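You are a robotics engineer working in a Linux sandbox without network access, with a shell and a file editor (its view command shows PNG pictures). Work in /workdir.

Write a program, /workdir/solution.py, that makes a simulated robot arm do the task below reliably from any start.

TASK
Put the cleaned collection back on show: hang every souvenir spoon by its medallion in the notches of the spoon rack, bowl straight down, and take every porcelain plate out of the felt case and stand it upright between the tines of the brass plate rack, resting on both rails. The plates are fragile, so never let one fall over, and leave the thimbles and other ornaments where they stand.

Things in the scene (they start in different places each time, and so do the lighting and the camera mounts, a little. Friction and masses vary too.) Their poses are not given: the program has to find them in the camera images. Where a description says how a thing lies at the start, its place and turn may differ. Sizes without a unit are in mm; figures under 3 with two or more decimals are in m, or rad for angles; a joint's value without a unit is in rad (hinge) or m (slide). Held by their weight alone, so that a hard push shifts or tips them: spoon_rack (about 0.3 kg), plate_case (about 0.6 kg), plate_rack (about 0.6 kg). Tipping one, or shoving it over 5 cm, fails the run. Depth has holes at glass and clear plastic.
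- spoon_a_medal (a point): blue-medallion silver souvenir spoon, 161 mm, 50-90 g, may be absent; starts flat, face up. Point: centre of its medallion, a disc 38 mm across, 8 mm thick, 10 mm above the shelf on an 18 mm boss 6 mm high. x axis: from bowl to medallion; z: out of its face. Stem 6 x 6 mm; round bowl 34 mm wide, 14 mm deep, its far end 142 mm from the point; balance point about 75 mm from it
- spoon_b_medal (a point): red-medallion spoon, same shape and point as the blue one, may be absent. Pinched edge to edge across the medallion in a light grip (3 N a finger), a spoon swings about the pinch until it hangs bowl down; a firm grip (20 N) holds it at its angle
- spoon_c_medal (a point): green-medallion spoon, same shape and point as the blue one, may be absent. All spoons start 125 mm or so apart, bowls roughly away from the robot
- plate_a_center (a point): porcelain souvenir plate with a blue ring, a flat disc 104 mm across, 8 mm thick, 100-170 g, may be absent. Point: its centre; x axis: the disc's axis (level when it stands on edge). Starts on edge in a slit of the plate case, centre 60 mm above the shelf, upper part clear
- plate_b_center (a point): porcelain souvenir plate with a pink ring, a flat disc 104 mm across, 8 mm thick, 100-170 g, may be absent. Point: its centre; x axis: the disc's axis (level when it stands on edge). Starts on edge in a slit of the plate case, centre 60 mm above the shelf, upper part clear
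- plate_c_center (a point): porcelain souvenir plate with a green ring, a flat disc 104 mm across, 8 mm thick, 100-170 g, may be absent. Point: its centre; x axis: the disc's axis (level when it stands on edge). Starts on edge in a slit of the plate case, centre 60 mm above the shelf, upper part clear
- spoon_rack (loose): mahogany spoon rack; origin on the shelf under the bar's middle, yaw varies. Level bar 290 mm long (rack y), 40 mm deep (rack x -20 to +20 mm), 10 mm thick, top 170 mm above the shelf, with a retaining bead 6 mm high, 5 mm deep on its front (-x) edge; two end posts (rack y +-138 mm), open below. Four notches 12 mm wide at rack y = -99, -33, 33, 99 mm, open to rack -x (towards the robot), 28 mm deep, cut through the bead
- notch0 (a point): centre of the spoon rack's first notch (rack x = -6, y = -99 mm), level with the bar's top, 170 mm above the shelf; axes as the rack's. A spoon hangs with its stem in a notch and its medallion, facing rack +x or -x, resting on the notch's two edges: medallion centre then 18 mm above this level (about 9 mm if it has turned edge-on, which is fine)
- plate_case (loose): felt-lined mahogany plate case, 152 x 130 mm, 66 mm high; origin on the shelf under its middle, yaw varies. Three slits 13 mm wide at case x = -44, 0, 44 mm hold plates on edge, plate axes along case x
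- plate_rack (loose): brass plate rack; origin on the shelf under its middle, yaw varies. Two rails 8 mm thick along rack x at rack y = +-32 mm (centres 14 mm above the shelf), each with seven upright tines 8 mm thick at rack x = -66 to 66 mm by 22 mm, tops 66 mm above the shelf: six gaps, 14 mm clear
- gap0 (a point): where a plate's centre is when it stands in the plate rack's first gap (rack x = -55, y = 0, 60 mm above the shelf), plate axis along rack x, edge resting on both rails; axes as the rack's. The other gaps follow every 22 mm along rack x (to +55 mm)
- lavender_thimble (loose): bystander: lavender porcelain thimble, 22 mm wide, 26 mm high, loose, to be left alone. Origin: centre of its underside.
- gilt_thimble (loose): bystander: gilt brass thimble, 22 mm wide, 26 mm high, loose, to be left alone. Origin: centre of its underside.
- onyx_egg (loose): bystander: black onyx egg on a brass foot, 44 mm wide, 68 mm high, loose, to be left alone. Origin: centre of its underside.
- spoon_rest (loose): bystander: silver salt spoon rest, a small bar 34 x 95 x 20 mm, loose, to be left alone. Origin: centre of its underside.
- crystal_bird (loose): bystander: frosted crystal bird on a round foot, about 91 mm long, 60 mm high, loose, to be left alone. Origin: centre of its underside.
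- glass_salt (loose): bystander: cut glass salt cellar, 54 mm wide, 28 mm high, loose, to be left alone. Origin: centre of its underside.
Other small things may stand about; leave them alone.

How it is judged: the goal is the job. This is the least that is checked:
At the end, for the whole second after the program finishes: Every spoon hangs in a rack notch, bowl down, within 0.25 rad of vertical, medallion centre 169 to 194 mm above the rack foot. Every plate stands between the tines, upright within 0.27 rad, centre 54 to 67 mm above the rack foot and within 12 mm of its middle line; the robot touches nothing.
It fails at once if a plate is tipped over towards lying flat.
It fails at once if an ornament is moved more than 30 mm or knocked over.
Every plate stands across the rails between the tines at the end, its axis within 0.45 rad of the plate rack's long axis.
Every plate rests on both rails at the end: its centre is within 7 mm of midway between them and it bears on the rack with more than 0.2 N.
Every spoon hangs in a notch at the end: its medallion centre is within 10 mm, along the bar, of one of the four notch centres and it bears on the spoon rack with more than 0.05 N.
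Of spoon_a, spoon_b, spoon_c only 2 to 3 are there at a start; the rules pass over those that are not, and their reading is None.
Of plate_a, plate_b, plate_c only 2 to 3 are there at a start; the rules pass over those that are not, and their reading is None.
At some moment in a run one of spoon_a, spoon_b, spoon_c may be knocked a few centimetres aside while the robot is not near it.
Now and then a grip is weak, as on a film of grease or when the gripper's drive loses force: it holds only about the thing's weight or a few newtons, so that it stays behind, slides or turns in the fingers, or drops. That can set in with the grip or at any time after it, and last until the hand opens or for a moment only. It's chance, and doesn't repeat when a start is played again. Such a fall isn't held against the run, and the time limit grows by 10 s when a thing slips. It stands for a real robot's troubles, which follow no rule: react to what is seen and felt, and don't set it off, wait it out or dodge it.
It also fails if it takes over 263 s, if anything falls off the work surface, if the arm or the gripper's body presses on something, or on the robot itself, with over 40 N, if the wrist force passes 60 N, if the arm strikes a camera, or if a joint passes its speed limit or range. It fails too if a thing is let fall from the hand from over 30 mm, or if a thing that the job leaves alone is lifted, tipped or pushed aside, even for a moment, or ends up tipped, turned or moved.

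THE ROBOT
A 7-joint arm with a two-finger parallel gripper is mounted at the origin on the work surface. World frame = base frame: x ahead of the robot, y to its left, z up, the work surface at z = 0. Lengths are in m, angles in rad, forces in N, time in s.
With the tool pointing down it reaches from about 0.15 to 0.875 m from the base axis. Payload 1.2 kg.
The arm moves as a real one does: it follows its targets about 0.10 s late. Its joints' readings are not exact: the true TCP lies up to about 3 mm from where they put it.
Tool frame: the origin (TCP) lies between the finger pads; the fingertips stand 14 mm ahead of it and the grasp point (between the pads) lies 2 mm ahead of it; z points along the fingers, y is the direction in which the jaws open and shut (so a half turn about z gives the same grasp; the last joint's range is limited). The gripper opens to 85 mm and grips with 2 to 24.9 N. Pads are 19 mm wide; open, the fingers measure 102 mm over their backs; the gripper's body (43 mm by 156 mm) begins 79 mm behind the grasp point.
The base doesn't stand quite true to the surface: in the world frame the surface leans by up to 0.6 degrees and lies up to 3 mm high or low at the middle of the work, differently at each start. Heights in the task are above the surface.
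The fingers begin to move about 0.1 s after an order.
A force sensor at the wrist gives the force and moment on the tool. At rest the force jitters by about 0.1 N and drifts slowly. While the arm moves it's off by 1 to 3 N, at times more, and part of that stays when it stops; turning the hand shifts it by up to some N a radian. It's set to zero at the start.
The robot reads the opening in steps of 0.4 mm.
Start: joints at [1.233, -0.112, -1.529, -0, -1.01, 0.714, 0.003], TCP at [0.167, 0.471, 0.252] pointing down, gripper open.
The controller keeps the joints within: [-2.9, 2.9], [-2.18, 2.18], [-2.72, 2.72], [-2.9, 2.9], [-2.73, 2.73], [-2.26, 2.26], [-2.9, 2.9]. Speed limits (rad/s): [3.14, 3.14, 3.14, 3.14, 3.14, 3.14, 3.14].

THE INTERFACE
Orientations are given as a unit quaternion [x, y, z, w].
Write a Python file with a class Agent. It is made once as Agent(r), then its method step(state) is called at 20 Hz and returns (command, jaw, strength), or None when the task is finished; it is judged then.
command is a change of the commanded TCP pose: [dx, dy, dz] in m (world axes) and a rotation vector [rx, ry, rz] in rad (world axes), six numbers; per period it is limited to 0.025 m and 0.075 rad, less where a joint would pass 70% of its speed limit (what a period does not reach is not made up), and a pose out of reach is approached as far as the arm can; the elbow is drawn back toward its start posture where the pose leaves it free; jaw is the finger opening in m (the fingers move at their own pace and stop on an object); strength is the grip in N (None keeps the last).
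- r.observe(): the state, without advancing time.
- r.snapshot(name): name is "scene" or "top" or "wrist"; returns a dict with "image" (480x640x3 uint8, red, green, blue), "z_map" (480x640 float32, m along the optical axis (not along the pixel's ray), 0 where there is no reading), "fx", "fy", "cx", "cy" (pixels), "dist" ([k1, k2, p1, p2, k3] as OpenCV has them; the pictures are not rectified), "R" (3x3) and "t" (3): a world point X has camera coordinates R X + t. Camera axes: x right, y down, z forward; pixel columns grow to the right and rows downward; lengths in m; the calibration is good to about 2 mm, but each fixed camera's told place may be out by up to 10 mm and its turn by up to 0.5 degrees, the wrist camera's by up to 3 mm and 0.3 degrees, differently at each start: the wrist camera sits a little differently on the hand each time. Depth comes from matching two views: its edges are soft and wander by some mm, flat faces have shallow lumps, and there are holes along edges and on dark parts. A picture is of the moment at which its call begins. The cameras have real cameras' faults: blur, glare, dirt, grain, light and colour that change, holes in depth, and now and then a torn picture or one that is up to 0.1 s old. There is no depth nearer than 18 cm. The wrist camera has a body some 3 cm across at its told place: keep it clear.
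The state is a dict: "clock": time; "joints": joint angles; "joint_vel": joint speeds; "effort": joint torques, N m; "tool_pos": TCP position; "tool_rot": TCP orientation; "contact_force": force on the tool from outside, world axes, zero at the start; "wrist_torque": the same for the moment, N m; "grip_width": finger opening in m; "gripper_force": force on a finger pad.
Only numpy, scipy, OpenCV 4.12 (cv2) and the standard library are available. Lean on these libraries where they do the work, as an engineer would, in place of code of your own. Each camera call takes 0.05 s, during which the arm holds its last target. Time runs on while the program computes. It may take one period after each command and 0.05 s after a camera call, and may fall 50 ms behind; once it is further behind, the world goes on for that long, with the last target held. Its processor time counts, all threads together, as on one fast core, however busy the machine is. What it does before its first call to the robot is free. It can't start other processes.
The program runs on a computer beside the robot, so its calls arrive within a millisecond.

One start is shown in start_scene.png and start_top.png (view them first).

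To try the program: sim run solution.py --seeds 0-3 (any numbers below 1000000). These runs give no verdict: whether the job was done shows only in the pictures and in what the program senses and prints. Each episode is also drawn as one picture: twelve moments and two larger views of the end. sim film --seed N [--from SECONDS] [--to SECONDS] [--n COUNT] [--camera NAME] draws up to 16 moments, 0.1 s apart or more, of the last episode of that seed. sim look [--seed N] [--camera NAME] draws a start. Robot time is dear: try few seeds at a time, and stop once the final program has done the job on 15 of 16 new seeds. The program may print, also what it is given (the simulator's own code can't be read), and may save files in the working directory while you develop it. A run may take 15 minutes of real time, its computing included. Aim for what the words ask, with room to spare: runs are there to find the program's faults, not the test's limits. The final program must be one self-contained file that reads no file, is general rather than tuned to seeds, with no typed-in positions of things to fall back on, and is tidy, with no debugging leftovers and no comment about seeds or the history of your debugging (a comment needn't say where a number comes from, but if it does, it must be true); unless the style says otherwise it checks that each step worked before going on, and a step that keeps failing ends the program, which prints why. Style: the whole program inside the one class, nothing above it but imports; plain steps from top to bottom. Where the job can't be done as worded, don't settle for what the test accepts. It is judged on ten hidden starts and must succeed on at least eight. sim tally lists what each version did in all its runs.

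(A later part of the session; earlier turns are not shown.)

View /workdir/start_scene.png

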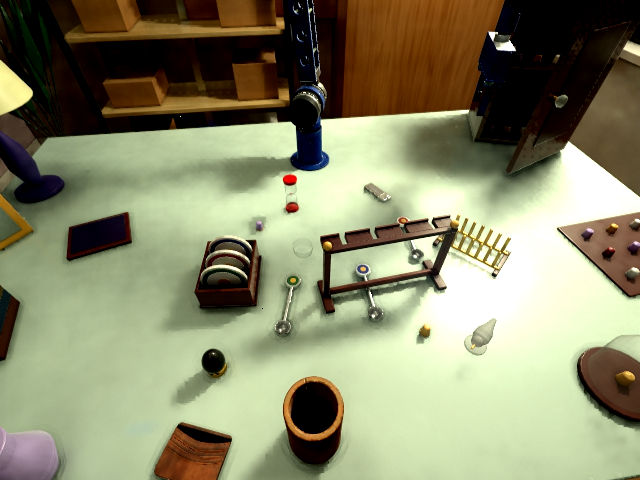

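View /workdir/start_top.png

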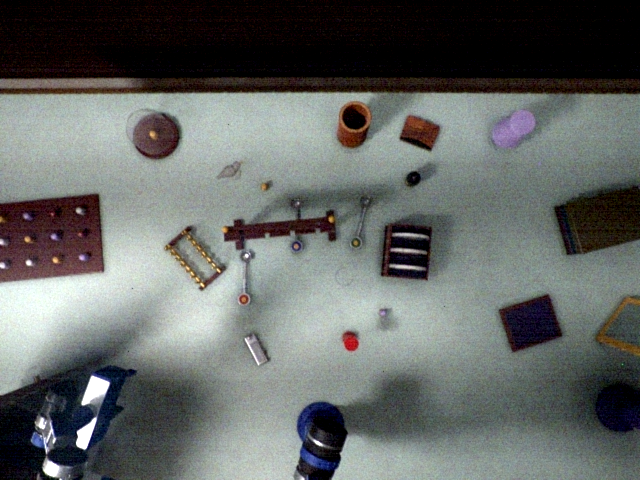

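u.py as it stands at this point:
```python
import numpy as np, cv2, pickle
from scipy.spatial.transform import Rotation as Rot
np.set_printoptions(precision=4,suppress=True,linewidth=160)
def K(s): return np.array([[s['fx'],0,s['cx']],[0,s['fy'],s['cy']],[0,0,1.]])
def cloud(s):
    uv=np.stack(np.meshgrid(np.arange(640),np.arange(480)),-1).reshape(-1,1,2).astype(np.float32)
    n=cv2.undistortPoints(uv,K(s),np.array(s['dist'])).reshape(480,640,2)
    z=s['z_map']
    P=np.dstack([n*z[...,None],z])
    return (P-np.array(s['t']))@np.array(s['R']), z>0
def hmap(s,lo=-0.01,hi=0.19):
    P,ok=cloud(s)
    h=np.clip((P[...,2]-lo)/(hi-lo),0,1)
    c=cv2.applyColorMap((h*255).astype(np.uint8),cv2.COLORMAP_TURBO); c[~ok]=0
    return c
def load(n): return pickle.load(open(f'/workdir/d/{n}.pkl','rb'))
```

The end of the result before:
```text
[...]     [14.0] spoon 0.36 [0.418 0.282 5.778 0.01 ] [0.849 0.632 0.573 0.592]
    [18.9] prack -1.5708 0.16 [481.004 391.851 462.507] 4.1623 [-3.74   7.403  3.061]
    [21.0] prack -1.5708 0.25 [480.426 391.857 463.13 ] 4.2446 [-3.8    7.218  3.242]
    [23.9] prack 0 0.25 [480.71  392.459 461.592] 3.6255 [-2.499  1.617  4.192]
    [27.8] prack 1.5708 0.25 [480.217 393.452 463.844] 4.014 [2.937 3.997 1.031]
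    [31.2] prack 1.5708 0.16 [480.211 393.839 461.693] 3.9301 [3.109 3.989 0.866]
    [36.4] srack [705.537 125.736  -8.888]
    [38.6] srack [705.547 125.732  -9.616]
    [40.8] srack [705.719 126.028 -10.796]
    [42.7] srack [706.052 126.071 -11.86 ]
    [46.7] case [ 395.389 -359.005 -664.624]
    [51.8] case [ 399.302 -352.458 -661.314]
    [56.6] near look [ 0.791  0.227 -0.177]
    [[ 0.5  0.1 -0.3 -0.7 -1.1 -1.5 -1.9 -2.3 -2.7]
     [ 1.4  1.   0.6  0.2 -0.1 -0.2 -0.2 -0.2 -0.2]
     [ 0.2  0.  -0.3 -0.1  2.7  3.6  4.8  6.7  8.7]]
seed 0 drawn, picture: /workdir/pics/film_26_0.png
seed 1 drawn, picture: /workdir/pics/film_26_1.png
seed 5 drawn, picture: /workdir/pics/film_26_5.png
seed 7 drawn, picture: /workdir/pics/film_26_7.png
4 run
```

```bash
cd /workdir; cat >> u.py <<'E'
import importlib.util
def agent(run,f='solution.py'):
    sp=importlib.util.spec_from_file_location('s',f); m=importlib.util.module_from_spec(sp); sp.loader.exec_module(m)
    a=m.Agent.__new__(m.Agent); a.__dict__.update(run['vars']); a.note=lambda *x:print(*x); return a
def vw(a,s): return a.view(s,Rot.from_quat(s['st']['tool_rot']))
def rect(a,s,pose,h,hx,hy,px=0.00025):
    xs=np.arange(hx,-hx,-px); ys=np.arange(hy,-hy,-px)
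    g=np.stack(np.meshgrid(xs,ys,indexing='ij'),-1); w=a.world(g,pose)
    X=np.dstack([w,w@a.plane[:2]+a.plane[2]+h])-Rot.from_quat(s['st']['tool_rot']).apply(a.camera_shift)
    uv=a.project(s,X.reshape(-1,3)).reshape(len(xs),len(ys),2).astype(np.float32)
    im=cv2.remap(s['image'][...,::-1],uv,None,cv2.INTER_LINEAR); im=(255*(im/max(np.percentile(im,99),1)).clip(0,1)**0.7).astype(np.uint8)
    return im,cv2.remap(hmap(s),uv,None,cv2.INTER_NEAREST),g
def outline(ims,m):
    e=cv2.morphologyEx((m>0.5).astype(np.uint8),cv2.MORPH_GRADIENT,np.ones((2,2)))>0
    for i in ims: i[e]=(0,255,0) if i is ims[0] else (255,255,255)
    return ims
E
cat > o1.py <<'E'
from u import *
A=[];B=[]
for k in (70516,46760,14680,48890):
    r=load(f'run_{k}'); a=agent(r); S=r['shots']
    s=S[12]; a.fit_spoon_rack(vw(a,s)); i,h,g=rect(a,s,a.spoon_rack,0.170,0.03,0.1); A.append(np.hstack(outline([i,h],a.bar_model(g,1e-4))))
    s=S[15]; a.fit_case(vw(a,s)); i,h,g=rect(a,s,a.case,0.066,0.1,0.1,0.0005); b=outline([i,h],a.case_model(g,1e-4))
    s=S[6]; a.fit_plate_rack(vw(a,s)); i,h,g=rect(a,s,a.plate_rack,0.063,0.1,0.1,0.0005); B.append(np.hstack(b+outline([i,h],a.tines_model(g,1e-4))))
cv2.imwrite('pics/a.png',np.vstack(A)); cv2.imwrite('pics/b.png',np.vstack(B))
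E
python3 o1.py
```

View /workdir/pics/a.png

View /workdir/pics/b.png

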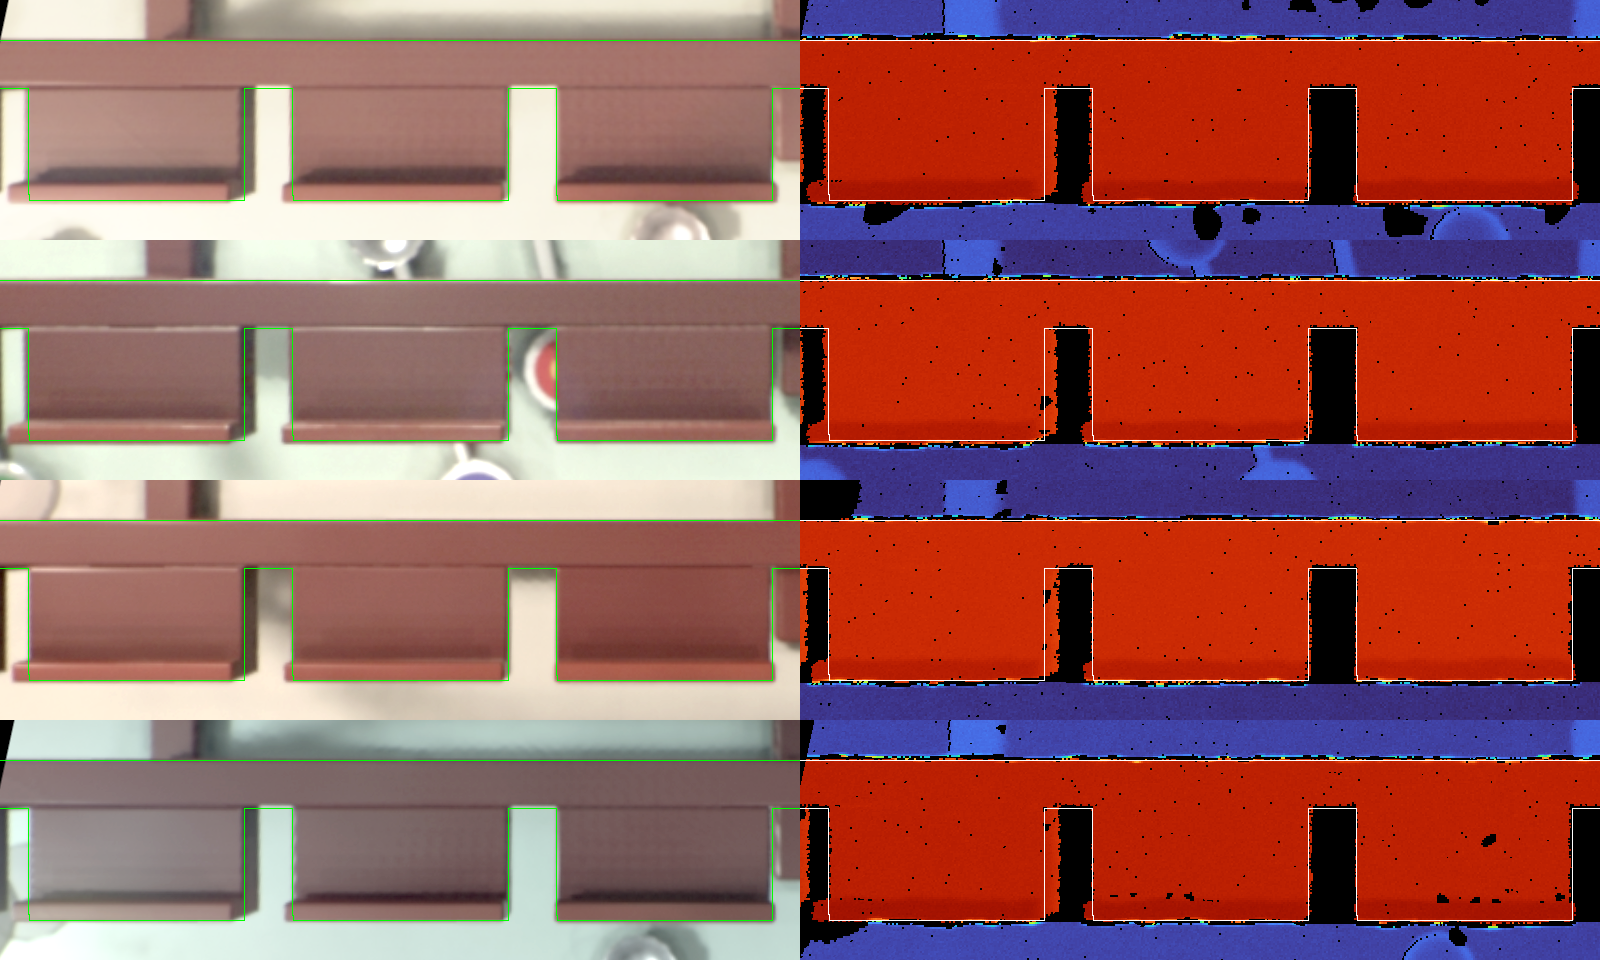

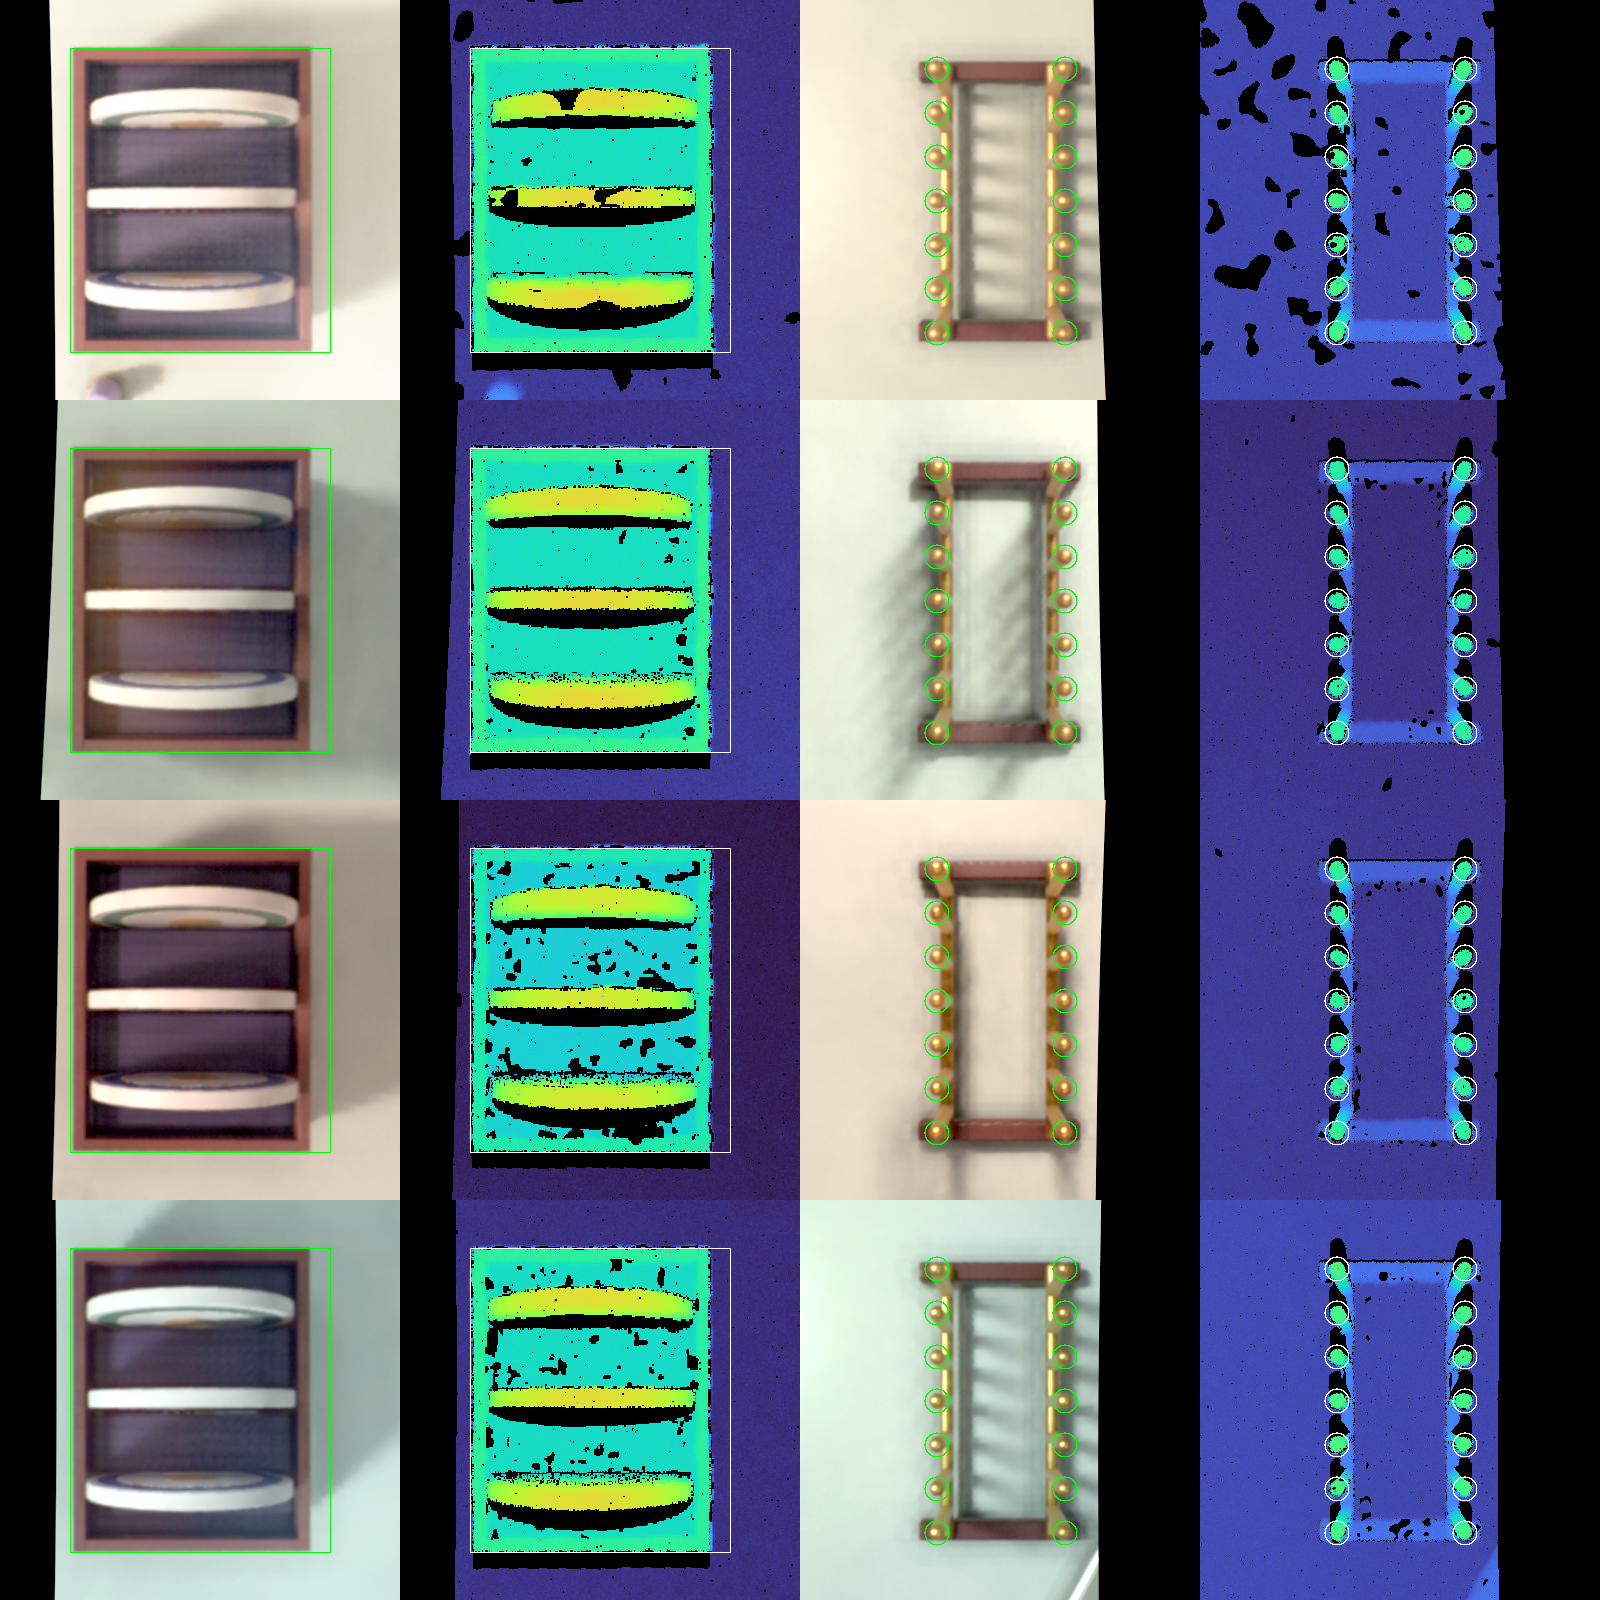

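```bash
cd /workdir; cat > o2.py <<'E'
from u import *
r=load('run_48890'); a=agent(r); S=r['shots']
v=vw(a,S[17]); sp=a.find_spoons(v['points'],np.array([0.3,-0.3]),(130,170))
d=load('sv9'); v=vw(a,d['v2'][0]); sp=a.find_spoons(v['points'],np.array([0.3,-0.3]),(130,170))
P=v['points']; P=P[P[:,2]<0.024]; L=a.local(P,sp[0]); c,_=a.chart(L,P[:,2]*1e3,np.array([-0.027,-0.024]),(60,17),0.003); print(np.round(c).astype(int)[::2])
ims=[]
for k in (0,1,3,5,6,8,10,11):
    d=load(f'sw{k}'); g=np.moveaxis(np.mgrid[:200,:350],0,-1).reshape(-1,2)*0.004+[0.1,-0.7]; X=np.c_[g,np.full(len(g),0.014)]
    fing=np.mean([d[f'v{n}'][0]['z_map']==0 for n in range(6)],0)>0.45; fing[:280]=0; fing=cv2.dilate(fing.astype(np.uint8),np.ones((9,9)))>0
    votes=np.zeros(len(g)); n=np.zeros(len(g))
    for i in range(6):
        s=d[f'v{i}'][0]; uv=np.round(a.project(s,X).clip(-5,700)).astype(int); ok=(uv[:,0]>=0)&(uv[:,0]<640)&(uv[:,1]>=0)&(uv[:,1]<480); uv[~ok]=0
        z=s['z_map'][uv[:,1],uv[:,0]]; ex=X@s['R'][2]+s['t'][2]; ok&=~fing[uv[:,1],uv[:,0]]
        votes+=ok&(z==0); n+=ok&((z==0)|(z>ex-0.03))
    ims.append((votes/np.maximum(n,2)).reshape(200,350)[::-1,::-1]*255)
cv2.imwrite('pics/a.png',cv2.resize(np.vstack([np.hstack(ims[i:i+2]) for i in (0,2,4,6)]),None,fx=2,fy=2,interpolation=cv2.INTER_NEAREST))
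E
python3 o2.py
```

View /workdir/pics/a.png

```text
spoon 0.64 [ 0.4451 -0.2223  0.0702  0.01  ] [0.2337 0.5804 0.6337 0.5693]
spoon 0.6 [0.5007 0.1645 6.2112 0.01  ] [0.5485 0.5241 0.1273 0.5386]
spoon 0.48 [ 0.4293 -0.0018  0.3738  0.01  ] [0.1317 0.5407 0.3616 0.4911]
spoon 0.47 [0.5009 0.1633 5.0694 0.01  ] [0.6751 0.489  0.2775 0.5034]
spoon 0.44 [0.5465 0.0438 1.1395 0.01  ] [0.5879 0.6183 0.6698 0.6047]
spoon 0.43 [ 0.6662 -0.1765  3.4327  0.01  ] [0.831  0.6568 0.5953 0.6734]
[[ 0  0  0  0  0  0  0  0  0  0  0 -1  0  0  0  0  1]
 [ 0  0  0  2  2  4  3  3  3  3  0  0  0  0  0  0 -1]
 [ 0  2  4  7 10 12 14 14 14 14 14  8  7  0 -1  0 -1]
 [ 2  4  8 11 13 14 14 14 14 15 15 14 14 10  5  0  1]
 [ 3  6  9 13 14 14 14 14 14 15 15 15 14 14  8  3  0]
 [ 3  7 10 13 14 15 14 14 15 14 14 15 15 14  7  3  0]
 [ 1  4  9 11 14 14 14 15 14 14 15 15 14  6  7  0  0]
 [ 0  0  2  5  9 12 13 13 15 14 13  8  5  2  0  0 -1]
 [ 0  0  0  1  0  1  3  6  6  7  2  0  0  0  0  0  0]
 [ 0  0  0  0  0  1  4  7  9  6  3  0  0  0  0  0 -1]
 [ 0  0 -1 -1  0  2  4  9 13  7  2  0  0  0  0  0  0]
 [ 0  0 -1  0  0  2  4  8 12  7  5 -1  0  0  0  0  0]
 [ 0  0  0  0  0  1  5  9 12  8  6  0  0  0  0 -1 -1]
 [ 0  0  0  0  0  2  6  9 12 11  7  2  0  0  0 -2  0]
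 [ 0  0 -1  0  0  2  6  9 12 13  7  2  0  0  0  0  0]
 [ 0 -1  0  0  0  2  3  9 10  7  0  0  0  0  0  0  0]
 [ 0  0 -1  0  0  1  4  7  7  8  0  0  0  0  0  0  0]
 [ 0  0  0  0  0  0  5  6 11  7  3  0  0  1  0  0  0]
 [ 0  0 -1 -1  0  1  2  8 10  6  4  0  0  0  0  0 -1]
 [ 0  0  0  0  0  0  3  7 10  6  5  0  0  0  0  0  0]
 [ 0  0  0 -1 -1  1  4  8 12  7  1  0  0  0  0  0  0]
 [ 0  0  0 -1  0  1  5  8 11  6  3  0  0  0  0  0  0]
 [ 0  0 -1  0  0  0  3  5 10  6  4  0  0  0  0  0  0]
 [ 0  0  0  0  5  7 11 11 10  8  5  3  0 -1  0  0  0]
 [ 0  0  4  7 11 10  6  5  4  3  4  5  3  3  0  0 -1]
 [ 1  2  5  9 10  7  4  2  2  2  2  3  5  3  2  0  0]
 [ 0  4  7  9 12  9  5  3  2  3  2  3  5  4  2  0  0]
 [ 0  1  4  7 10 12 10  7  5  4  5  6  6  3  0  0  0]
 [ 0  0  0  1  3  6  8 11 11 11  7  2  0  0  0 -1  0]
 [ 0 -1  0  0  0  0  0  0  0  0  0  0 -1  0  0  0  1]]
[ WARN:0@1.957] global loadsave.cpp:1063 imwrite_ Unsupported depth image for selected encoder is fallbacked to CV_8U.
```

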